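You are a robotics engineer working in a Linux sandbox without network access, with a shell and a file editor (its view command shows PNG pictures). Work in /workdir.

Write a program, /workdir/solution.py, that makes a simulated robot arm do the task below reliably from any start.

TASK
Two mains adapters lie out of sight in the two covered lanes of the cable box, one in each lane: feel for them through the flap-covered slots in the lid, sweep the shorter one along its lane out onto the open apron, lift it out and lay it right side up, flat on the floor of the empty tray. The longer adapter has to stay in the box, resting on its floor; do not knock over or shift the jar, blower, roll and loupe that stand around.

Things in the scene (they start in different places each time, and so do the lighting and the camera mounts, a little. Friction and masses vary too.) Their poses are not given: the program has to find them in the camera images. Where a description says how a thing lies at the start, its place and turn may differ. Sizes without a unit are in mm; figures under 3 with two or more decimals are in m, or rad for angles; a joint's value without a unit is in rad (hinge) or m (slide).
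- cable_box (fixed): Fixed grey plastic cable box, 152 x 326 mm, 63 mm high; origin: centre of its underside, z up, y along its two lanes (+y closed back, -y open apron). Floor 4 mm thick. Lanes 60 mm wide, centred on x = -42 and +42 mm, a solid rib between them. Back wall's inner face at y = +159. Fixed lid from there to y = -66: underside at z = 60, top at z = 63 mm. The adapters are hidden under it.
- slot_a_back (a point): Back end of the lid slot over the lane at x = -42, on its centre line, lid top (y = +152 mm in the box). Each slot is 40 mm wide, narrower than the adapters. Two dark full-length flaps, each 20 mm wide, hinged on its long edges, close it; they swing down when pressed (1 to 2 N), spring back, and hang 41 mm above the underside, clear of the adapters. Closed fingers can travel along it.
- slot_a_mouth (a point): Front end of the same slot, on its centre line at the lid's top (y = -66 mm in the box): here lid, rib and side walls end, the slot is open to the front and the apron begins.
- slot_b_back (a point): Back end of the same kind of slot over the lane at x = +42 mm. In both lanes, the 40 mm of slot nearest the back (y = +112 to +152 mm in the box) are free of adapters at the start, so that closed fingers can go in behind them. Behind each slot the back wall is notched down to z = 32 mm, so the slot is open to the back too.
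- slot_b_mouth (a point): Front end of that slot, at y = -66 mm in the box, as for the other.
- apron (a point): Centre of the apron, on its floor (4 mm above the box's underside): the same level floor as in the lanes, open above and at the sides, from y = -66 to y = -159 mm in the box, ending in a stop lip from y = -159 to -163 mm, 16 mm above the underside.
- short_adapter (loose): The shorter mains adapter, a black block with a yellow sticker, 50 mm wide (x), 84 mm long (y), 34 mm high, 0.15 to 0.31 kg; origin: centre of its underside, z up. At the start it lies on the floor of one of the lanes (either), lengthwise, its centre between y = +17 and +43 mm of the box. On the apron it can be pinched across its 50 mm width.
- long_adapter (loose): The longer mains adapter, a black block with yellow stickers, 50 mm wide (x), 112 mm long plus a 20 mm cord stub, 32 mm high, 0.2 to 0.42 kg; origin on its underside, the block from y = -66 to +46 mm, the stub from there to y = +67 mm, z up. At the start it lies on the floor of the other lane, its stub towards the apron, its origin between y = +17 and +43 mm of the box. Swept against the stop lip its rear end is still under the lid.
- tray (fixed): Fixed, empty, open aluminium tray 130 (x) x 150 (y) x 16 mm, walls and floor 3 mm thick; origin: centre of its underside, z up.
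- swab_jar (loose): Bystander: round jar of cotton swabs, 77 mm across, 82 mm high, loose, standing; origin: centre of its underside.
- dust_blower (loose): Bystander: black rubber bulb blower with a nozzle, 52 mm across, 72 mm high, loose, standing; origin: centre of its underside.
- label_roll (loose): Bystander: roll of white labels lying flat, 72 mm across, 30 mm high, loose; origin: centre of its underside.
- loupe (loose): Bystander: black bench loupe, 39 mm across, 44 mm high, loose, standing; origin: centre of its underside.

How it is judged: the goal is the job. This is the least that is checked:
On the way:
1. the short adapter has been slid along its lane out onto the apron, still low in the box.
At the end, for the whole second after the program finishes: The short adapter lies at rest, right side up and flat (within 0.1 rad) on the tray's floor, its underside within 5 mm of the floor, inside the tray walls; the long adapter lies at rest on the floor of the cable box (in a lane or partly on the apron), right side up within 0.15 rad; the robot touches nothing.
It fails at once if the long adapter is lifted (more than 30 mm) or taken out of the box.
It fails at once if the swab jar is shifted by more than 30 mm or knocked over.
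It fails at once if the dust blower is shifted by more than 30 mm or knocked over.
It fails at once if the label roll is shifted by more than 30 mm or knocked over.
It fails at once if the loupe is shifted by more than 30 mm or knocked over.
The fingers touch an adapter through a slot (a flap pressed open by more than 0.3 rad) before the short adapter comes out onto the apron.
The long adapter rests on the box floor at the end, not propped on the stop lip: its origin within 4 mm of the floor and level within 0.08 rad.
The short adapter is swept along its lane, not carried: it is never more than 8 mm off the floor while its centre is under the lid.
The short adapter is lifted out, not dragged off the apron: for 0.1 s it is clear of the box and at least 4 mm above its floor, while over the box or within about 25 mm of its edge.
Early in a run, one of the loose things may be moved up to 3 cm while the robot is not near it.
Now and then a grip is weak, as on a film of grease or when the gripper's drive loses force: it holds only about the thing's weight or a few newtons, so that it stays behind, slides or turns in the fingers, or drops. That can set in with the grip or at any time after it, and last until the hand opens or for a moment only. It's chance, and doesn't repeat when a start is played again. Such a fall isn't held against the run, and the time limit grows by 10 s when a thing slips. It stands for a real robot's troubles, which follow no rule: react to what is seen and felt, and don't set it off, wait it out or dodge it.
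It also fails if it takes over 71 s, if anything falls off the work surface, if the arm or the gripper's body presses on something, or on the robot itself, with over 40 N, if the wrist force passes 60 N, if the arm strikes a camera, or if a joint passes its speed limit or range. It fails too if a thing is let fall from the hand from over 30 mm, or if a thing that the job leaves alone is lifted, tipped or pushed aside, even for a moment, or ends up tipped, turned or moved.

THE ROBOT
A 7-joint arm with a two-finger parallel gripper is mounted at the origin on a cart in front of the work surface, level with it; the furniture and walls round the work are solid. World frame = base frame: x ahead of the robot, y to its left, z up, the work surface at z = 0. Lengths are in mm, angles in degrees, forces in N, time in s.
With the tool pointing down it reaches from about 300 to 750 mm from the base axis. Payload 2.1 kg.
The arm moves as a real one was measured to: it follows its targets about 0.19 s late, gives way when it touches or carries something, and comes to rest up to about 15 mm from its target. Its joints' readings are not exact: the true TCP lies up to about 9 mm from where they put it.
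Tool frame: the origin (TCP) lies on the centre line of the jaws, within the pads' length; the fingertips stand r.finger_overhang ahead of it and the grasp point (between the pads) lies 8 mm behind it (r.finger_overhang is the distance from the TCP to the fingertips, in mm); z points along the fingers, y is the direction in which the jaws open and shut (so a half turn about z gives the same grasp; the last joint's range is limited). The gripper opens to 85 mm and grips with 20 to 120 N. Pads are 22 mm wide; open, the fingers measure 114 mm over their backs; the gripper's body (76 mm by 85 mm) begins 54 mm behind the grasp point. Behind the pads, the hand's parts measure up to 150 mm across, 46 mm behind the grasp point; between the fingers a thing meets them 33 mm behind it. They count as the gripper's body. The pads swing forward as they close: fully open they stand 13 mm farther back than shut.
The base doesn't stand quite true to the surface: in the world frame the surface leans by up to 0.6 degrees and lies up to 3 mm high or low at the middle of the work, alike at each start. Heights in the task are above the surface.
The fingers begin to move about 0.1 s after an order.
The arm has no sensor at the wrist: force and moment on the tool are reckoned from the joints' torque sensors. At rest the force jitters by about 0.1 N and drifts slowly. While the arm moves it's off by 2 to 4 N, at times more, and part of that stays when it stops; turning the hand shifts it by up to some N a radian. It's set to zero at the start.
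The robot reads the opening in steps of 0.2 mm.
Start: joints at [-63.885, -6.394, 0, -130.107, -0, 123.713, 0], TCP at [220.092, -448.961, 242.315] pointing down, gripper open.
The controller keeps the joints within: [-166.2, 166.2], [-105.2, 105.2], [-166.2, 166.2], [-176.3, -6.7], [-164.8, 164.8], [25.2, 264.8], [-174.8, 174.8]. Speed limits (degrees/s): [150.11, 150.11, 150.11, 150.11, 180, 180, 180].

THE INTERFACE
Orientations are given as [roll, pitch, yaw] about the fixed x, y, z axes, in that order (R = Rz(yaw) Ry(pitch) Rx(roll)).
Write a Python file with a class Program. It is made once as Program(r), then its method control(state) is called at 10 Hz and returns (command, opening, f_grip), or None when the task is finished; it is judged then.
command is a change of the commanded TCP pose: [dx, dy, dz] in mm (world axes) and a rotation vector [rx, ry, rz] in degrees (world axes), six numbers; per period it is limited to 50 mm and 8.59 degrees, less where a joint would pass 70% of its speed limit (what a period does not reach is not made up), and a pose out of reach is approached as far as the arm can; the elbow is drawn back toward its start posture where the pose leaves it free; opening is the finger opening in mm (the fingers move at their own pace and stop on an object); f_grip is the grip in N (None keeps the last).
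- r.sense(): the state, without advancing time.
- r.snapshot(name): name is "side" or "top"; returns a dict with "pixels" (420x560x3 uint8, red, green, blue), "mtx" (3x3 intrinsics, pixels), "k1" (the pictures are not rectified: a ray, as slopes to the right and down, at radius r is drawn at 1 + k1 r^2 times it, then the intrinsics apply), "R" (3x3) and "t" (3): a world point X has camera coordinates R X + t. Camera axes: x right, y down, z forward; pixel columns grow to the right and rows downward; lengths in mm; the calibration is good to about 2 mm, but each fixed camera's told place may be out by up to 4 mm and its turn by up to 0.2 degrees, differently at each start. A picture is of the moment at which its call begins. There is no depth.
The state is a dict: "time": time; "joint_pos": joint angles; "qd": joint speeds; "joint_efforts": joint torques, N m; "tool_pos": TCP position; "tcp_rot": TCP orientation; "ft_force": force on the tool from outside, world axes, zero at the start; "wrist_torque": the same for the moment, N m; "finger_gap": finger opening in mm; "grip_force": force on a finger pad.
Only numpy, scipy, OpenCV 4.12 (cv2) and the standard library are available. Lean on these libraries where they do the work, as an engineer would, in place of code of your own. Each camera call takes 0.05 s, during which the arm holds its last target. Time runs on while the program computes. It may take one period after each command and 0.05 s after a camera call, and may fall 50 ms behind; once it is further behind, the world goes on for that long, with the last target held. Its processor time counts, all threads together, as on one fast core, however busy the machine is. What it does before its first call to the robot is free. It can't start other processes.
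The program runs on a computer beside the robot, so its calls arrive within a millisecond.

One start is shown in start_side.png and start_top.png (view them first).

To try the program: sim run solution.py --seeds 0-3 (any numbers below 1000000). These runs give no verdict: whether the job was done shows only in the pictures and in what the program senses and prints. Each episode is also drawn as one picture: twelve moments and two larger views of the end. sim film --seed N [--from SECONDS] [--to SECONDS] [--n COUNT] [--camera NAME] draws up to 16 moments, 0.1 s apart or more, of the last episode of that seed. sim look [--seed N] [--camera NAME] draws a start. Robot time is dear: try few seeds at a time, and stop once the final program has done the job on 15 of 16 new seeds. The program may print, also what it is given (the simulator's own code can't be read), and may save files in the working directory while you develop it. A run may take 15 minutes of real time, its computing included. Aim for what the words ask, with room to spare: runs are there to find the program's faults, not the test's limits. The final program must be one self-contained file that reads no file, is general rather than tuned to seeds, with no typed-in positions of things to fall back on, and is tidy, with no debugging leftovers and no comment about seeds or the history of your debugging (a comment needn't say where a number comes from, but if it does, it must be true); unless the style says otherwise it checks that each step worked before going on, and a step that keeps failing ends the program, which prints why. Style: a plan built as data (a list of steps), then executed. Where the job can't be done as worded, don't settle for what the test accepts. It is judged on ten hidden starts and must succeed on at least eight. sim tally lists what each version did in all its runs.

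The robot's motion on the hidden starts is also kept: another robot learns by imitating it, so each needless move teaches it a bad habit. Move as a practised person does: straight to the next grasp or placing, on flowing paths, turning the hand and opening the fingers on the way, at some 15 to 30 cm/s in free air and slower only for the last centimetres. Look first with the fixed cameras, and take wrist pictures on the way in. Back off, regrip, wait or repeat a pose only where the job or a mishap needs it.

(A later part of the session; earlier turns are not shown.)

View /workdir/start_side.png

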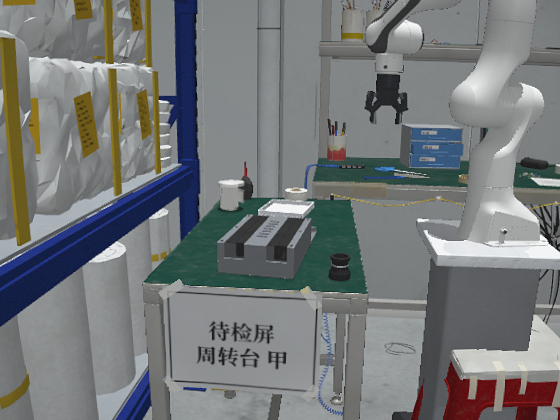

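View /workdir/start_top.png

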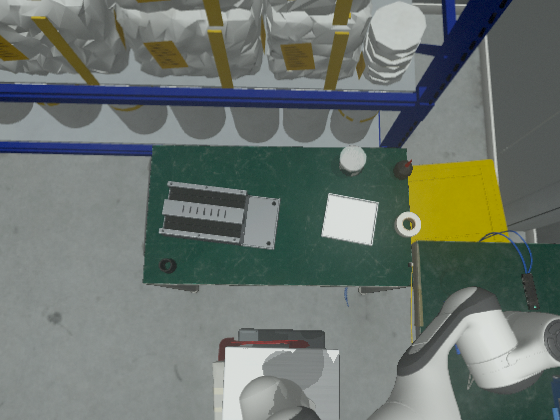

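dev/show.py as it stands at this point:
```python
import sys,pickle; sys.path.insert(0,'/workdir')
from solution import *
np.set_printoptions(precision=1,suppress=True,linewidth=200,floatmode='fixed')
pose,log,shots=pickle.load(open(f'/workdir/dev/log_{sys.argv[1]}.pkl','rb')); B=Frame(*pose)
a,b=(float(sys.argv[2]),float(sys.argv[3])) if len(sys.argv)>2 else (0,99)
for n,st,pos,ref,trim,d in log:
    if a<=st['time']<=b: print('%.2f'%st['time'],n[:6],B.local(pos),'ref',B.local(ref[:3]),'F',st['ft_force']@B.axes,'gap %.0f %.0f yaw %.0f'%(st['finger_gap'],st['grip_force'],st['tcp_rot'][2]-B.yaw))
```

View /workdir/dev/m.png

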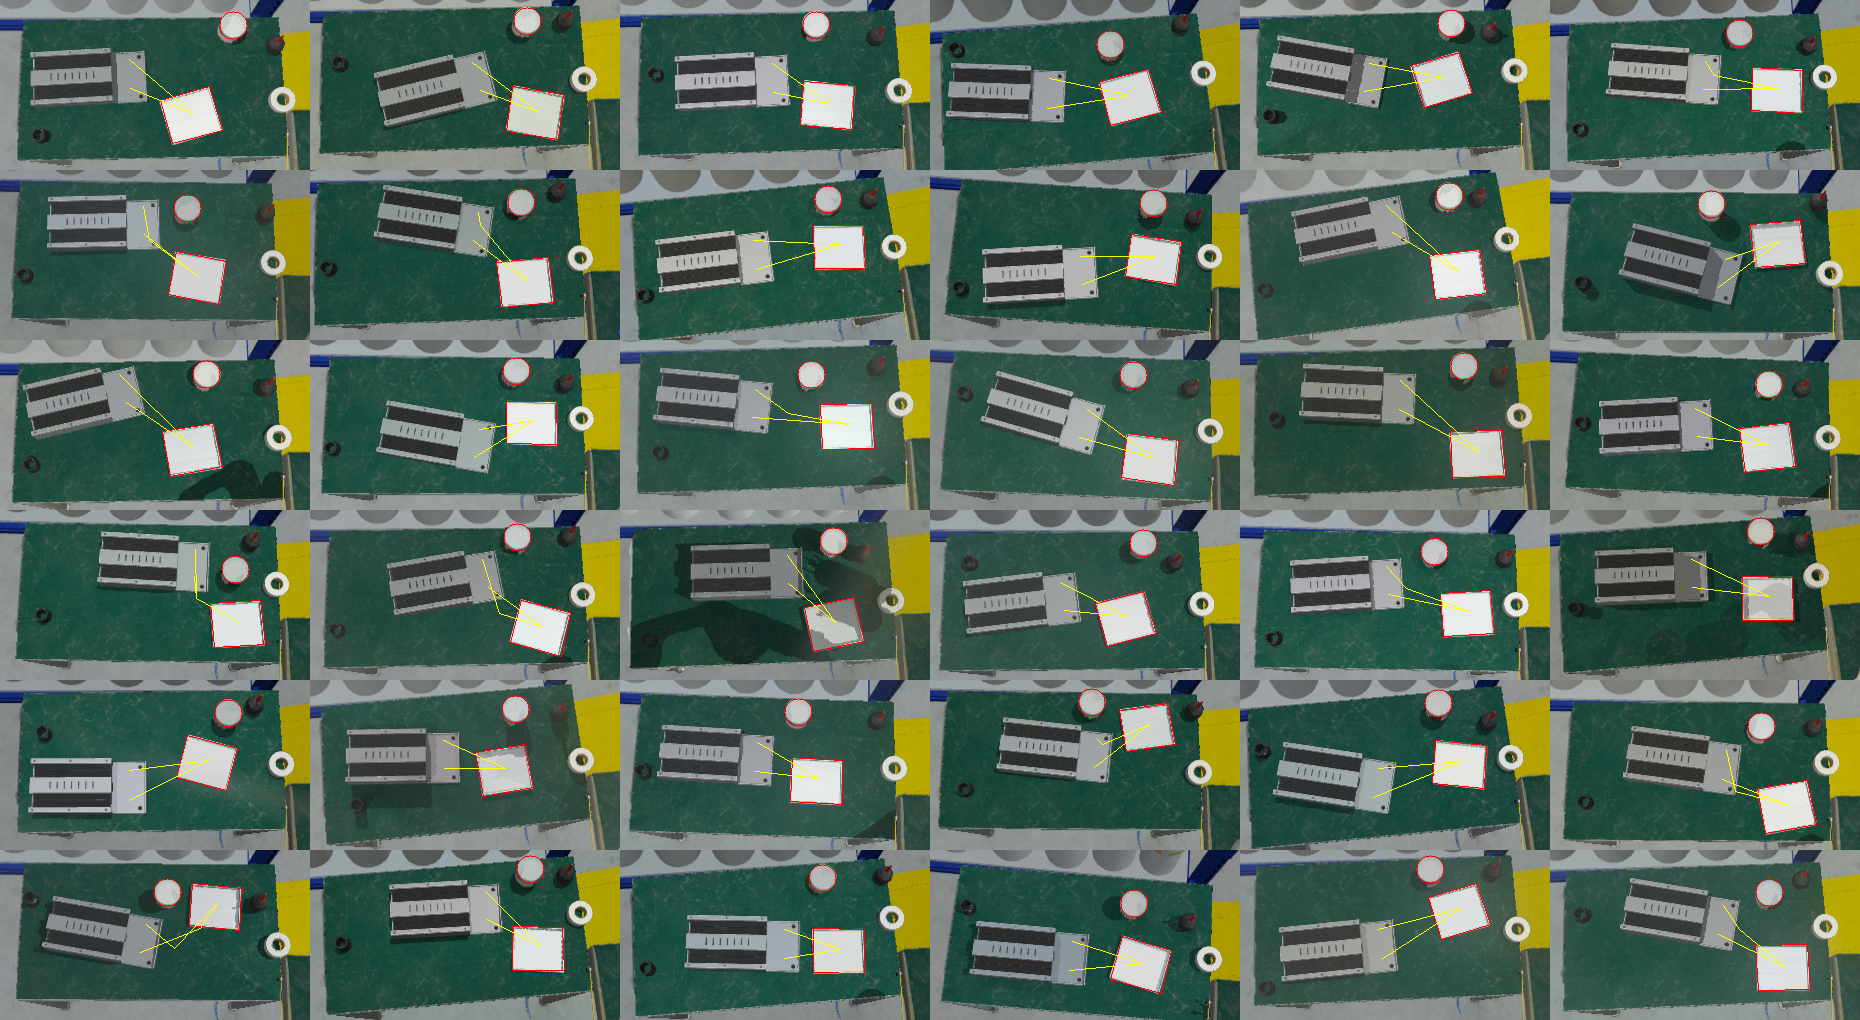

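```bash
cd /workdir; bash dev/mk.sh; sim run dev/logged.py --seeds 1-2; python3 dev/show.py 496_73 2>/dev/null || python3 dev/show.py 496_74
```

```text
seed 1: ran (22.98 s, 0.08 s of it while the program computed)
  peaks (forces smoothed over 0.04 s; joint_speed as a share of its limit): {'wrist_N': 37.77, 'joint_speed': 0.36}
  printed:
       feel_length {-42: 103.5} {-42: -49.0} bias [-3.4  0.6 -1.5]
    6.7 s, feel_length: adapter is too long
       feel_length {-42: 103.5, 42: 93.1} {-42: -49.0, 42: -22.0} bias [-3.4  0.6 -1.5]
       sweep_out {-42: 103.5, 42: 72.5} {-42: -49.0, 42: -159.0} bias [-3.4 12.1 -1.5]
       pinch gap 48.6 [ 1.4  0.  24.7] jar [ 112.7 -294.3    0. ]
       down [-5.2  0.5 26.6]
       seen [ 1.4 13.4  0. ] 1
    Done: the short adapter lies in the tray.
       log 496_73
seed 2: ran (24.08 s, 0.08 s of it while the program computed)
  peaks (forces smoothed over 0.04 s; joint_speed as a share of its limit): {'wrist_N': 23.64, 'joint_speed': 0.35}
  printed:
       feel_length {-42: 115.2} {-42: -64.0} bias [1.5 0.5 3.5]
    7.2 s, feel_length: adapter is too long
       feel_length {-42: 115.2, 42: 90.9} {-42: -64.0, 42: -14.0} bias [1.5 0.5 3.5]
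       sweep_out {-42: 115.2, 42: 82.8} {-42: -64.0, 42: -159.0} bias [1.5 1.7 3.5]
       pinch gap 48.9 [ 2.3  1.1 26.1] jar [ 196.1 -330.2    0. ]
       down [-0.2 -0.5 24.9]
       seen [ 3.2 -1.8  0. ] -1
    Done: the short adapter lies in the tray.
       log 559_195
seed 1 drawn, picture: /workdir/pics/film_42_1.png
seed 2 drawn, picture: /workdir/pics/film_42_2.png
2 run
0.00 enter_ [-386.0 -447.9  241.1] ref [-382.3 -442.1  239.9] F [0.0 0.0 0.0] gap 85 0 yaw -77
0.28 enter_ [-386.0 -447.9  241.1] ref [-374.8 -430.5  237.6] F [ 0.0 -0.0  0.1] gap 85 0 yaw -77
0.38 enter_ [-385.6 -447.1  240.3] ref [-363.6 -413.0  234.1] F [-0.3 -0.6 -0.3] gap 73 0 yaw -77
0.48 enter_ [-382.3 -442.6  237.1] ref [-348.6 -389.8  229.5] F [ 0.2 -0.3  0.5] gap 59 0 yaw -76
0.58 enter_ [-373.9 -432.2  232.5] ref [-333.7 -366.5  224.9] F [-0.2 -1.0 -0.4] gap 44 0 yaw -74
0.68 enter_ [-360.2 -415.5  227.7] ref [-318.7 -343.3  220.3] F [-0.4 -0.9 -0.6] gap 28 0 yaw -72
0.78 enter_ [-342.8 -393.3  223.8] ref [-303.7 -320.0  215.7] F [ 0.4  0.6 -0.3] gap 12 0 yaw -68
0.88 enter_ [-325.3 -368.3  221.1] ref [-288.8 -296.8  211.1] F [ 1.2  0.7 -0.6] gap 0 0 yaw -65
0.98 enter_ [-309.7 -342.5  219.1] ref [-273.8 -273.5  206.5] F [1.2 0.2 0.5] gap 0 0 yaw -62
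1.08 enter_ [-296.3 -317.2  216.9] ref [-258.9 -250.2  201.9] F [1.4 0.3 0.6] gap 0 0 yaw -58
1.18 enter_ [-284.2 -292.5  214.0] ref [-243.9 -227.0  197.3] F [1.0 1.2 0.3] gap 0 0 yaw -55
1.28 enter_ [-272.3 -268.6  210.1] ref [-229.0 -203.7  192.6] F [1.4 1.0 0.7] gap 0 0 yaw -52
1.38 enter_ [-260.0 -245.3  205.4] ref [-214.0 -180.5  188.0] F [1.9 1.2 0.7] gap 0 0 yaw -48
1.48 enter_ [-246.9 -222.5  200.2] ref [-199.0 -157.2  183.4] F [1.5 0.7 1.4] gap 0 0 yaw -45
1.58 enter_ [-232.9 -199.9  194.8] ref [-184.1 -133.9  178.8] F [ 1.6  1.5 -0.7] gap 0 0 yaw -42
1.68 enter_ [-218.4 -177.5  189.4] ref [-169.1 -110.7  174.2] F [ 1.2  1.4 -0.5] gap 0 0 yaw -38
1.78 enter_ [-203.8 -155.3  184.9] ref [-154.2  -87.4  169.6] F [ 1.5  1.8 -0.1] gap 0 0 yaw -35
1.88 enter_ [-189.4 -133.1  181.4] ref [-139.2  -64.2  165.0] F [2.2 1.7 0.7] gap 0 0 yaw -31
1.98 enter_ [-175.0 -111.1  177.7] ref [-124.3  -40.9  160.4] F [2.0 1.3 1.1] gap 0 0 yaw -27
2.08 enter_ [-161.6  -88.7  172.4] ref [-109.3  -17.7  155.8] F [ 1.7  3.0 -0.7] gap 0 0 yaw -24
2.18 enter_ [-147.6  -66.2  167.1] ref [-94.3   5.6 151.1] F [ 1.1  2.1 -0.3] gap 0 0 yaw -21
2.28 enter_ [-132.3  -42.9  162.1] ref [-79.4  28.9 146.5] F [0.9 3.0 0.0] gap 0 0 yaw -18
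2.38 enter_ [-115.8  -18.6  157.6] ref [-64.4  52.1 141.9] F [ 1.9  4.0 -0.4] gap 0 0 yaw -15
2.48 enter_ [-94.5  17.3 149.4] ref [-53.2  73.3 135.5] F [1.7 2.9 0.5] gap 0 0 yaw -11
2.63 enter_ [-79.5  39.2 144.7] ref [-45.7  92.4 127.4] F [1.9 4.5 0.4] gap 0 0 yaw -7
2.73 enter_ [-67.1  55.9 140.1] ref [-42.0 109.5 117.5] F [ 1.2  3.6 -0.5] gap 0 0 yaw -5
2.83 enter_ [-55.4  72.0 134.6] ref [-42.0 120.8 106.8] F [1.9 3.7 0.5] gap 0 0 yaw -3
2.93 enter_ [-46.3  89.3 126.7] ref [-42.0 128.2  96.9] F [2.0 3.7 1.2] gap 0 0 yaw -1
3.03 enter_ [-41.3 106.3 116.2] ref [-42.0 132.0  88.3] F [3.8 4.0 0.3] gap 0 0 yaw -1
3.13 enter_ [-40.0 120.6 104.7] ref [-42.0 132.0  80.9] F [2.9 4.6 0.4] gap 0 0 yaw -0
3.23 enter_ [-40.2 130.1  94.1] ref [-42.0 132.0  73.7] F [ 2.6  4.1 -0.3] gap 0 0 yaw 0
3.33 enter_ [-40.5 134.2  85.1] ref [-42.0 132.0  66.9] F [1.1 4.8 0.1] gap 0 0 yaw 0
3.43 enter_ [-40.5 134.2  77.8] ref [-42.0 132.0  60.0] F [2.5 4.5 0.6] gap 0 0 yaw 0
3.53 enter_ [-40.0 132.6  71.7] ref [-42.0 132.0  53.1] F [ 3.6  4.7 -0.6] gap 0 0 yaw 0
3.63 enter_ [-39.8 132.2  66.5] ref [-42.0 132.0  46.3] F [1.9 3.9 2.5] gap -0 1 yaw -0
3.73 enter_ [-38.5 132.2  62.8] ref [-42.0 132.0  41.1] F [2.5 5.0 3.2] gap -0 1 yaw -0
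3.83 enter_ [-37.0 132.1  59.4] ref [-42.0 132.0  37.7] F [1.0 5.3 4.6] gap -0 2 yaw -0
3.93 enter_ [-37.3 131.8  54.8] ref [-42.0 132.0  36.0] F [2.1 4.4 5.1] gap -0 1 yaw -0
4.03 enter_ [-38.0 131.6  48.9] ref [-42.0 132.0  36.0] F [1.6 5.1 2.4] gap -0 1 yaw -0
4.13 feel_l [-39.6 131.5  39.0] ref [-42.0 130.3  36.0] F [2.5 3.3 1.5] gap -0 1 yaw -0
4.28 feel_l [-40.6 131.6  34.2] ref [-42.0 126.9  36.0] F [1.9 4.5 1.6] gap -0 1 yaw -0
4.38 feel_l [-41.0 131.3  31.9] ref [-42.0 121.7  36.0] F [1.3 5.5 0.7] gap -0 1 yaw -0
4.48 feel_l [-40.8 130.6  31.4] ref [-42.0 114.8  36.0] F [1.2 5.7 0.4] gap -0 1 yaw -0
4.58 feel_l [-40.6 129.2  31.1] ref [-42.0 108.0  36.0] F [1.5 6.5 0.2] gap -0 1 yaw -0
4.68 feel_l [-40.3 125.5  30.6] ref [-42.0 101.1  36.0] F [1.2 7.1 0.1] gap -0 1 yaw -0
4.78 feel_l [-40.0 119.2  29.9] ref [-42.0  94.3  36.0] F [2.1 6.9 0.4] gap -0 1 yaw -0
4.88 feel_l [-39.6 111.8  29.1] ref [-42.0  87.4  36.0] F [2.1 5.9 0.9] gap -0 1 yaw -0
4.98 feel_l [-39.5 104.4  28.8] ref [-42.0  80.5  36.0] F [ 1.6  5.6 -0.0] gap -0 1 yaw -0
5.08 feel_l [-39.6  97.3  29.4] ref [-42.0  73.7  36.0] F [ 2.1  7.4 -0.6] gap -0 1 yaw -0
5.18 feel_l [-39.7  90.6  30.7] ref [-42.0  66.8  36.0] F [ 2.3  8.2 -0.2] gap -0 1 yaw -0
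5.28 feel_l [-39.9  84.5  32.3] ref [-42.0  61.6  36.0] F [ 2.6  8.4 -1.2] gap -0 2 yaw -0
5.38 feel_l [-40.1  77.5  34.1] ref [-42.0  58.2  36.0] F [ 2.4  7.1 -0.7] gap -0 1 yaw -0
5.48 feel_l [-40.6  69.3  35.7] ref [-42.0  56.5  36.0] F [ 2.5  7.0 -0.7] gap -0 1 yaw -0
5.58 feel_l [-41.4  60.6  37.2] ref [-42.0  63.1  36.5] F [ 2.1  7.1 -0.7] gap -0 2 yaw -0
5.73 feel_l [-41.9  57.0  37.7] ref [-42.0  67.8  38.0] F [ 2.5  7.7 -0.7] gap -0 2 yaw -0
5.83 feel_l [-42.2  57.4  37.8] ref [-42.0  74.8  40.5] F [ 2.8  1.6 -0.7] gap 0 1 yaw -0
5.93 feel_l [-42.3  58.7  38.0] ref [-42.0  84.1  44.0] F [ 1.9  1.7 -0.3] gap 0 1 yaw 0
6.03 feel_l [-42.2  62.4  38.8] ref [-42.0  93.1  48.0] F [ 1.9  0.1 -0.2] gap 0 1 yaw 0
6.13 feel_l [-41.7  69.6  40.2] ref [-42.0 102.1  52.0] F [ 1.5  0.9 -1.5] gap 0 1 yaw 1
6.23 feel_l [-41.0  79.4  42.6] ref [-42.0 109.7  57.8] F [ 1.8  1.3 -0.9] gap 0 1 yaw 1
6.33 feel_l [-40.5  90.4  45.7] ref [-42.0 115.8  65.5] F [ 1.8  1.2 -1.3] gap 0 1 yaw 1
6.43 feel_l [-40.9 100.7  49.6] ref [-42.0 120.6  75.0] F [ 3.3  2.1 -1.9] gap 0 1 yaw 1
6.53 feel_l [-41.7 110.3  55.6] ref [-42.0 123.1  83.5] F [ 3.1  2.9 -0.9] gap 0 0 yaw 1
6.63 feel_l [-42.3 118.8  64.1] ref [-42.0 124.8  89.2] F [ 3.1  3.9 -0.4] gap 0 0 yaw 1
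6.73 enter_ [-42.6 125.0  74.1] ref [-37.8 125.9  92.4] F [ 2.1  3.7 -0.9] gap 0 0 yaw 1
6.83 enter_ [-42.5 128.1  83.9] ref [-29.4 126.6  93.2] F [ 2.1  5.1 -0.5] gap 0 0 yaw 1
6.93 enter_ [-41.6 129.0  91.7] ref [-16.8 127.5  94.4] F [ 2.8  4.0 -0.2] gap 0 0 yaw 1
7.03 enter_ [-38.2 129.0  96.8] ref [  0.0 128.8  96.0] F [ 2.2  3.6 -1.2] gap 0 0 yaw 0
7.13 enter_ [-32.1 128.3 100.9] ref [ 16.8 130.1  97.6] F [0.3 3.8 0.4] gap 0 0 yaw 0
7.23 enter_ [-21.9 127.9 104.9] ref [ 29.4 131.0  96.8] F [1.2 3.6 0.1] gap 0 0 yaw -0
7.33 enter_ [ -7.8 128.5 107.6] ref [ 37.8 131.7  93.6] F [1.2 3.8 0.7] gap 0 0 yaw -0
7.43 enter_ [  7.8 129.7 107.7] ref [ 42.0 132.0  90.0] F [ 1.2  4.2 -0.2] gap 0 0 yaw -1
7.53 enter_ [ 21.7 131.1 103.9] ref [ 42.0 132.0  86.0] F [1.9 3.9 0.4] gap 0 0 yaw -1
7.63 enter_ [ 32.2 132.5  96.7] ref [ 42.0 132.0  84.0] F [3.7 2.8 0.6] gap 0 0 yaw -1
7.73 enter_ [ 38.4 133.4  88.1] ref [ 42.0 132.0  82.3] F [2.9 3.7 0.8] gap 0 0 yaw -1
7.83 enter_ [ 41.2 133.9  80.5] ref [ 42.0 132.0  78.9] F [ 1.9  3.9 -0.1] gap 0 0 yaw -1
7.93 enter_ [ 42.9 134.2  76.0] ref [ 42.0 132.0  73.7] F [2.0 2.9 0.1] gap 0 0 yaw -1
8.03 enter_ [ 44.0 134.3  74.1] ref [ 42.0 132.0  66.9] F [2.6 3.1 1.1] gap 0 0 yaw -1
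8.13 enter_ [ 44.2 134.0  73.0] ref [ 42.0 132.0  60.0] F [2.7 3.7 1.5] gap 0 0 yaw -1
8.23 enter_ [ 43.5 133.3  71.3] ref [ 42.0 132.0  53.1] F [2.6 4.7 0.9] gap 0 0 yaw -1
8.33 enter_ [ 42.6 132.8  68.4] ref [ 42.0 132.0  46.3] F [3.6 3.8 2.6] gap -0 1 yaw -1
8.43 enter_ [ 42.6 132.8  65.4] ref [ 42.0 132.0  41.1] F [1.9 4.3 2.8] gap -0 1 yaw -1
8.53 enter_ [ 42.8 132.7  61.5] ref [ 42.0 132.0  37.7] F [1.6 4.5 4.4] gap -0 1 yaw -1
8.63 enter_ [ 43.5 132.5  56.6] ref [ 42.0 132.0  36.0] F [1.8 4.7 5.6] gap -0 2 yaw -1
8.73 enter_ [ 43.8 132.1  50.9] ref [ 42.0 132.0  36.0] F [2.5 4.1 3.8] gap -0 1 yaw -1
8.83 feel_l [ 43.0 131.6  40.9] ref [ 42.0 130.3  36.0] F [1.6 3.8 2.4] gap -0 1 yaw -0
8.98 feel_l [ 42.3 131.3  34.9] ref [ 42.0 126.9  36.0] F [2.4 4.5 0.7] gap -0 1 yaw -0
9.08 feel_l [ 42.1 130.9  31.6] ref [ 42.0 121.8  36.0] F [3.0 3.5 1.3] gap -0 1 yaw -0
9.18 feel_l [ 42.4 130.0  30.7] ref [ 42.0 114.9  36.0] F [2.4 4.9 1.2] gap -0 1 yaw -0
9.28 feel_l [ 42.7 128.8  30.7] ref [ 42.0 108.1  36.0] F [1.7 7.1 0.3] gap -0 1 yaw -0
9.38 feel_l [ 43.3 125.6  30.6] ref [ 42.0 101.3  36.0] F [ 1.4  6.9 -0.1] gap -0 1 yaw 0
9.48 feel_l [ 44.1 119.9  30.4] ref [42.0 94.4 36.0] F [ 2.3  5.8 -0.1] gap -0 1 yaw 0
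9.58 feel_l [ 44.8 112.9  30.0] ref [42.0 87.6 36.0] F [1.6 7.8 0.5] gap -0 1 yaw 0
9.68 feel_l [ 45.5 104.7  29.5] ref [42.0 80.7 36.0] F [2.7 6.6 0.3] gap -0 1 yaw 0
9.78 feel_l [45.8 95.9 29.4] ref [42.0 75.6 36.0] F [ 0.5  6.3 -0.1] gap -0 1 yaw 0
9.88 feel_l [45.8 87.2 30.0] ref [42.0 72.2 36.0] F [ 1.7  6.9 -1.1] gap -0 1 yaw 0
9.98 sweep_ [45.3 76.6 32.1] ref [42.0 67.2 36.0] F [ 2.1  6.3 -1.7] gap -0 1 yaw 0
10.13 sweep_ [44.7 72.7 33.5] ref [42.0 60.6 36.0] F [ 3.5  6.4 -1.0] gap -0 1 yaw 0
10.23 sweep_ [44.1 70.6 34.3] ref [42.0 50.7 36.0] F [ 3.5  6.7 -1.8] gap -0 1 yaw 0
10.33 sweep_ [43.4 67.4 35.1] ref [42.0 37.4 36.0] F [ 2.8  7.4 -0.9] gap -0 1 yaw 0
10.43 sweep_ [42.7 61.2 36.0] ref [42.0 24.2 36.0] F [ 2.8  8.0 -0.0] gap -0 1 yaw 0
10.53 sweep_ [42.0 51.6 36.8] ref [42.0 11.0 36.0] F [ 1.9  9.3 -1.1] gap -0 1 yaw 0
10.63 sweep_ [41.5 38.6 37.3] ref [42.0 -2.2 36.0] F [ 2.1  7.9 -0.4] gap -0 1 yaw 0
10.73 sweep_ [41.2 23.7 37.5] ref [ 42.0 -15.4  36.0] F [ 3.1  7.1 -0.2] gap -0 1 yaw 0
10.83 sweep_ [40.6  8.8 37.5] ref [ 42.0 -28.7  36.0] F [ 3.3  7.9 -0.4] gap -0 1 yaw 0
10.93 sweep_ [39.7 -5.4 37.6] ref [ 42.0 -39.7  36.0] F [ 2.6  6.9 -1.0] gap -0 1 yaw 0
11.03 sweep_ [ 38.7 -18.4  37.6] ref [ 42.0 -48.6  36.0] F [ 3.2  7.6 -0.5] gap -0 1 yaw 0
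11.13 sweep_ [ 37.5 -30.0  37.7] ref [ 42.0 -55.2  36.0] F [ 2.7  6.5 -1.4] gap -0 1 yaw 0
11.23 sweep_ [ 36.6 -39.7  37.9] ref [ 42.0 -59.7  36.0] F [ 1.9  6.2 -0.7] gap -0 1 yaw 0
11.33 sweep_ [ 36.3 -47.2  38.5] ref [ 42.0 -64.2  36.0] F [ 2.7  7.2 -0.2] gap -0 1 yaw 0
11.43 sweep_ [ 36.4 -52.3  39.1] ref [ 42.0 -68.8  36.0] F [ 1.9  6.9 -1.0] gap -0 1 yaw 0
11.53 sweep_ [ 36.8 -56.2  39.7] ref [ 42.0 -73.2  36.0] F [ 2.1  6.3 -0.5] gap -0 1 yaw 0
11.63 sweep_ [ 37.6 -60.4  40.0] ref [ 42.0 -77.8  36.0] F [ 0.9  7.8 -1.0] gap -0 2 yaw 0
11.73 sweep_ [ 38.9 -64.5  39.9] ref [ 42.0 -82.2  36.0] F [ 1.4  8.0 -0.3] gap -0 2 yaw 0
11.83 sweep_ [ 40.5 -69.0  39.9] ref [ 42.0 -86.8  36.0] F [0.5 7.1 1.9] gap -0 2 yaw 0
11.93 sweep_ [ 42.2 -74.3  39.7] ref [ 42.0 -91.2  36.0] F [1.3 7.4 1.9] gap -0 2 yaw 0
12.03 sweep_ [ 43.0 -77.8  39.6] ref [ 42.0 -95.8  36.0] F [-0.9 11.1  3.4] gap -0 5 yaw -0
12.13 sweep_ [ 43.0 -66.5  39.6] ref [ 42.0 -64.0  36.5] F [-0.6 13.3  4.4] gap -0 6 yaw 0
12.23 sweep_ [ 43.0 -66.5  39.6] ref [ 42.0 -59.3  38.0] F [-0.8 13.8  5.4] gap -0 6 yaw 0
12.33 sweep_ [ 43.0 -65.6  39.3] ref [ 42.0 -52.3  40.5] F [1.4 2.4 2.8] gap -0 2 yaw 0
12.43 sweep_ [ 43.1 -65.3  39.3] ref [ 42.0 -43.0  44.0] F [0.2 0.4 3.9] gap -0 2 yaw 0
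12.53 sweep_ [ 43.3 -64.5  39.3] ref [ 42.0 -34.0  48.0] F [ 1.3 -0.8  3.0] gap -0 2 yaw 0
12.63 sweep_ [ 44.0 -61.0  39.3] ref [ 42.0 -25.0  52.0] F [ 1.0 -0.0  2.9] gap 0 2 yaw 0
12.73 sweep_ [ 45.5 -53.2  39.3] ref [ 42.0 -17.4  57.8] F [ 1.0 -0.4  2.4] gap 0 2 yaw 0
12.83 sweep_ [ 47.6 -41.5  39.3] ref [ 42.0 -11.3  65.5] F [ 2.7  0.1 -0.1] gap 0 1 yaw 0
12.93 sweep_ [ 48.6 -29.2  39.9] ref [42.0 -6.5 75.0] F [ 0.5 -0.7 -1.3] gap 0 2 yaw 0
13.03 pinch [ 48.6 -20.5  42.9] ref [42.0 -4.0 83.5] F [ 1.5 -2.2 -3.8] gap 0 3 yaw 0
13.13 pinch [ 49.4 -16.6  48.2] ref [42.0 -2.3 89.2] F [  6.4  -7.2 -16.1] gap 0 12 yaw 0
13.23 pinch [ 49.8 -16.7  50.5] ref [42.0 -1.5 92.0] F [  8.8  -5.7 -21.2] gap 0 17 yaw 0
13.33 pinch [ 50.1 -16.7  52.3] ref [42.0 -1.5 92.0] F [ 11.5  -7.1 -24.1] gap 0 21 yaw 0
13.43 pinch [ 50.4 -16.6  56.2] ref [42.0 -1.5 92.0] F [ 11.8  -8.2 -22.5] gap 0 24 yaw 0
13.53 pinch [ 50.4 -16.3  60.6] ref [42.0 -1.5 92.0] F [ 14.8  -9.7 -33.0] gap 0 21 yaw 0
13.63 pinch [ 50.5 -16.2  60.8] ref [42.0 -3.9 92.0] F [ 14.4 -11.4 -31.1] gap 0 22 yaw -0
13.73 pinch [ 50.4 -16.1  60.7] ref [42.0 -8.7 92.0] F [ 15.2 -11.8 -31.3] gap 0 22 yaw -0
13.83 pinch [ 50.3 -16.1  60.8] ref [ 42.0 -15.9  92.0] F [ 17.1 -11.6 -32.6] gap 0 22 yaw -1
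13.93 pinch [ 50.3 -16.4  60.9] ref [ 42.0 -25.6  92.0] F [ 16.5  -7.8 -32.4] gap 0 22 yaw -3
14.03 pinch [ 50.3 -14.9  63.5] ref [ 42.0 -35.2  92.0] F [ 14.4  -4.5 -28.4] gap -0 21 yaw -7
14.13 pinch [ 50.2 -15.2  65.8] ref [ 42.0 -44.8  92.0] F [ 15.5  -0.8 -26.9] gap 0 19 yaw -12
14.23 pinch [ 50.2 -16.0  67.1] ref [ 42.0 -54.4  92.0] F [ 14.8   3.3 -26.6] gap 0 19 yaw -18
14.33 pinch [ 47.7 -16.3  70.7] ref [ 42.0 -64.1  92.0] F [ 2.4  3.8 -2.0] gap 0 0 yaw -25
14.43 pinch [ 42.6 -25.4  85.9] ref [ 42.0 -73.7  92.0] F [ 1.9  3.7 -1.4] gap 13 0 yaw -33
14.53 pinch [ 38.7 -39.9 101.6] ref [ 42.0 -83.3  92.0] F [2.8 2.7 0.7] gap 28 0 yaw -40
14.63 pinch [ 34.9 -55.1 110.3] ref [ 42.0 -92.9  92.0] F [1.4 2.7 1.5] gap 43 0 yaw -48
14.73 pinch [ 31.8 -69.4 111.7] ref [  42.0 -102.6   92.0] F [1.3 1.0 0.8] gap 58 0 yaw -56
14.83 pinch [ 28.0 -81.5 109.5] ref [  42.0 -109.8   88.8] F [ 1.8  2.0 -0.0] gap 72 0 yaw -63
14.93 pinch [ 24.5 -91.5 105.5] ref [  42.0 -114.6   82.5] F [-0.1  0.8  0.4] gap 80 0 yaw -71
15.03 pinch [ 23.5 -99.8 100.3] ref [  42.0 -117.0   73.0] F [0.1 1.0 0.2] gap 80 0 yaw -77
15.13 pinch [  24.8 -105.7   93.6] ref [  42.0 -117.0   63.5] F [-0.1  0.2  1.0] gap 80 0 yaw -83
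15.23 pinch [  28.2 -109.7   84.8] ref [  42.0 -117.0   57.2] F [-0.2  0.8 -0.5] gap 80 0 yaw -86
15.33 pinch [  32.3 -112.9   74.0] ref [  42.0 -117.0   54.0] F [-0.2 -0.4  0.2] gap 80 0 yaw -88
15.43 pinch [  36.1 -115.3   63.0] ref [  42.0 -117.0   54.0] F [0.4 0.1 0.5] gap 80 0 yaw -89
15.53 pinch [  39.6 -116.7   54.1] ref [  42.0 -117.0   52.2] F [-0.1  0.7 -0.7] gap 80 0 yaw -90
15.63 pinch [  42.5 -117.5   49.1] ref [  42.0 -117.0   48.8] F [-0.9 -0.2 -0.8] gap 80 0 yaw -90
15.73 pinch [  44.9 -118.0   47.7] ref [  42.0 -117.0   43.5] F [-0.9  0.9 -0.2] gap 80 0 yaw -90
15.83 pinch [  46.4 -118.2   47.7] ref [  42.0 -117.0   36.5] F [-1.4  0.9 -0.4] gap 80 0 yaw -90
15.93 pinch [  47.3 -118.2   47.2] ref [  42.0 -117.0   31.2] F [-1.7  1.0  0.3] gap 80 0 yaw -90
16.03 pinch [  48.0 -118.3   44.8] ref [  42.0 -117.0   27.8] F [-2.2  0.1  1.2] gap 80 0 yaw -90
16.13 pinch [  48.2 -118.4   40.2] ref [  42.0 -117.0   26.0] F [-0.3 -0.6  0.3] gap 80 0 yaw -90
16.23 pinch [  47.7 -118.2   34.6] ref [  42.0 -117.0   26.0] F [-0.3  0.4  0.9] gap 80 0 yaw -90
16.33 pinch [  46.6 -117.9   29.5] ref [  42.0 -117.0   26.0] F [0.1 0.0 0.2] gap 80 0 yaw -90
16.43 pinch [  45.4 -117.5   26.0] ref [  42.0 -117.0   26.0] F [-0.1 -0.4  0.5] gap 80 0 yaw -90
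16.53 pinch [  44.5 -117.1   24.5] ref [  42.0 -117.0   26.0] F [-0.2  0.6  0.5] gap 67 0 yaw -90
16.63 pinch [  43.5 -116.9   23.6] ref [  42.0 -117.0   26.0] F [-1.4  0.9  2.1] gap 53 1 yaw -90
16.73 carry [  43.4 -117.0   24.7] ref [  42.0 -117.0   29.5] F [-0.4 -0.2 -1.5] gap 49 67 yaw -90
16.83 carry [  42.8 -116.7   23.9] ref [  42.0 -117.0   36.5] F [-2.0 -0.3  2.9] gap 49 67 yaw -90
16.93 carry [  42.9 -116.7   24.0] ref [  42.0 -117.0   47.0] F [-1.0 -0.1 -0.1] gap 49 67 yaw -90
17.03 carry [  43.0 -116.8   24.3] ref [  42.0 -117.0   57.5] F [-0.5 -0.3 -2.6] gap 49 67 yaw -90
17.13 carry [  44.0 -117.1   26.7] ref [  42.0 -117.0   64.5] F [-3.1  1.3 -3.6] gap 49 67 yaw -90
17.23 carry [  44.2 -117.6   32.2] ref [  42.0 -117.0   68.0] F [-2.1  0.9 -4.7] gap 49 67 yaw -90
17.33 carry [  44.3 -118.0   41.3] ref [  37.9 -120.2   68.0] F [-2.0  0.3 -5.3] gap 49 67 yaw -90
17.43 carry [  43.8 -118.2   50.1] ref [  29.8 -126.6   68.0] F [  2.4   0.1 -18.7] gap 49 65 yaw -90
17.53 carry [  42.1 -118.1   49.9] ref [  17.5 -136.2   68.0] F [  3.5   1.3 -13.5] gap 49 66 yaw -91
17.63 carry [  39.9 -118.8   50.2] ref [   1.2 -149.0   68.0] F [  4.9   4.0 -16.4] gap 49 66 yaw -91
17.73 carry [  33.8 -121.6   50.5] ref [ -15.1 -161.8   68.0] F [  5.5   4.4 -17.3] gap 49 66 yaw -92
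17.83 carry [  24.8 -130.7   54.5] ref [ -31.4 -174.6   68.0] F [ 1.8  3.0 -3.5] gap 49 68 yaw -94
17.93 carry [  10.5 -148.4   64.5] ref [ -47.7 -187.4   68.0] F [-0.1  2.2 -2.0] gap 49 68 yaw -96
18.03 carry [  -8.8 -167.7   73.0] ref [ -64.0 -200.2   68.0] F [ 0.6  1.1 -2.5] gap 49 68 yaw -98
18.13 carry [ -30.9 -184.2   77.4] ref [ -80.3 -213.0   68.0] F [ 0.3 -0.0 -2.6] gap 49 68 yaw -101
18.23 carry [ -53.0 -196.5   78.1] ref [ -96.7 -225.8   68.0] F [-0.3 -0.2 -2.2] gap 49 68 yaw -103
18.33 carry [ -72.5 -206.2   76.6] ref [-113.0 -238.6   68.0] F [-1.3  0.6 -2.2] gap 49 68 yaw -105
18.43 set_do [ -89.5 -215.0   73.9] ref [-125.2 -248.2   68.0] F [-1.2  0.6 -3.2] gap 49 68 yaw -107
18.53 set_do [-104.8 -224.1   71.0] ref [-133.4 -254.6   68.0] F [-0.7  0.3 -2.4] gap 49 67 yaw -109
18.63 set_do [-118.3 -233.6   68.6] ref [-137.4 -257.8   68.0] F [-0.6  0.2 -2.5] gap 49 67 yaw -110
18.73 set_do [-128.7 -242.1   67.1] ref [-137.4 -257.8   65.7] F [-1.9 -0.5 -3.8] gap 49 67 yaw -112
18.83 set_do [-135.1 -248.4   66.6] ref [-137.4 -257.8   61.0] F [-1.6 -0.3 -2.2] gap 49 67 yaw -112
18.93 set_do [-137.7 -252.3   66.6] ref [-137.4 -257.8   54.0] F [-1.5 -0.9 -2.2] gap 49 67 yaw -113
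19.03 set_do [-138.3 -254.0   66.5] ref [-137.4 -257.8   46.1] F [-1.4 -0.5 -2.7] gap 49 67 yaw -113
19.13 set_do [-138.3 -254.3   65.4] ref [-137.4 -257.8   39.7] F [-1.5 -0.3 -1.9] gap 49 67 yaw -113
19.23 set_do [-138.5 -254.4   61.7] ref [-137.4 -257.8   34.8] F [-1.0 -0.4 -1.4] gap 49 67 yaw -113
19.33 set_do [-139.0 -254.8   55.3] ref [-137.4 -257.8   31.2] F [-0.6  0.1 -2.2] gap 49 67 yaw -113
19.43 set_do [-139.9 -255.2   47.3] ref [-137.4 -257.8   27.8] F [-1.5  0.0 -2.4] gap 49 67 yaw -113
19.53 set_do [-140.9 -255.3   39.2] ref [-137.4 -257.8   24.2] F [-1.6 -0.3 -3.3] gap 49 67 yaw -113
19.63 set_do [-141.8 -255.2   32.1] ref [-137.4 -257.8   20.8] F [-1.5  0.8 -2.5] gap 49 67 yaw -113
19.73 look_b [-142.1 -255.2   26.6] ref [-137.4 -257.8   26.6] F [-5.5  0.5  9.3] gap 49 69 yaw -113
19.83 look_b [-140.1 -256.3   27.0] ref [-137.4 -257.8   26.6] F [-2.8  0.3  1.7] gap 49 68 yaw -112
19.93 look_b [-138.3 -257.3   27.3] ref [-137.4 -257.8   30.7] F [-1.9 -0.1 -0.2] gap 62 0 yaw -112
20.03 look_b [-136.7 -258.4   27.7] ref [-137.4 -257.8   39.1] F [-2.0  0.1 -0.2] gap 68 0 yaw -112
20.13 look_b [-135.3 -259.4   28.4] ref [-137.4 -257.8   51.6] F [-1.9  1.0 -0.8] gap 68 0 yaw -113
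20.23 look_b [-133.5 -260.9   29.8] ref [-137.4 -257.8   68.3] F [-2.6  0.6 -1.3] gap 68 0 yaw -113
20.33 look_b [-131.3 -262.7   33.1] ref [-137.4 -257.8   85.0] F [-1.9  1.1 -2.9] gap 68 0 yaw -113
20.43 look_b [-130.4 -262.8   40.6] ref [-137.4 -251.9   98.4] F [-1.0 -0.0 -2.8] gap 68 0 yaw -113
20.53 look_b [-129.0 -262.8   54.8] ref [-137.4 -240.1  108.5] F [-0.2 -0.2 -0.5] gap 68 0 yaw -112
20.63 look_b [-127.9 -261.6   73.5] ref [-137.4 -222.4  115.4] F [-1.8 -1.3 -0.8] gap 68 0 yaw -112
20.73 look_b [-126.8 -256.7   92.9] ref [-137.4 -198.8  118.9] F [-1.5 -0.5 -0.1] gap 68 0 yaw -112
20.83 look_b [-127.0 -245.4  108.9] ref [-137.4 -175.3  122.5] F [-1.5 -1.1 -0.2] gap 68 0 yaw -112
20.93 look_b [-128.7 -226.8  119.6] ref [-137.4 -151.7  126.1] F [-0.8 -1.2  1.0] gap 68 0 yaw -113
21.03 look_b [-130.6 -202.0  125.2] ref [-137.4 -128.1  129.6] F [-2.3 -0.6 -0.4] gap 68 0 yaw -113
21.13 look_b [-132.7 -174.5  128.0] ref [-137.4 -110.4  132.3] F [-1.3 -0.2 -1.0] gap 68 0 yaw -112
21.23 look_b [-135.2 -147.7  129.7] ref [-137.4  -98.6  134.1] F [-1.6  1.2  0.5] gap 68 0 yaw -112
21.33 look_b [-138.0 -124.4  131.4] ref [-137.4  -92.8  135.0] F [-1.5  1.1 -0.5] gap 68 0 yaw -112
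21.43 look_b [-140.8 -107.4  133.1] ref [-137.4  -92.8  135.0] F [-1.2  0.4 -0.2] gap 68 0 yaw -112
21.53 look_b [-143.3  -97.4  134.7] ref [-137.4  -92.8  135.0] F [-0.0  1.0  0.4] gap 68 0 yaw -112
21.63 look_b [-145.3  -93.8  136.2] ref [-137.4  -92.8  135.0] F [-1.4  0.1 -0.0] gap 68 0 yaw -112
```

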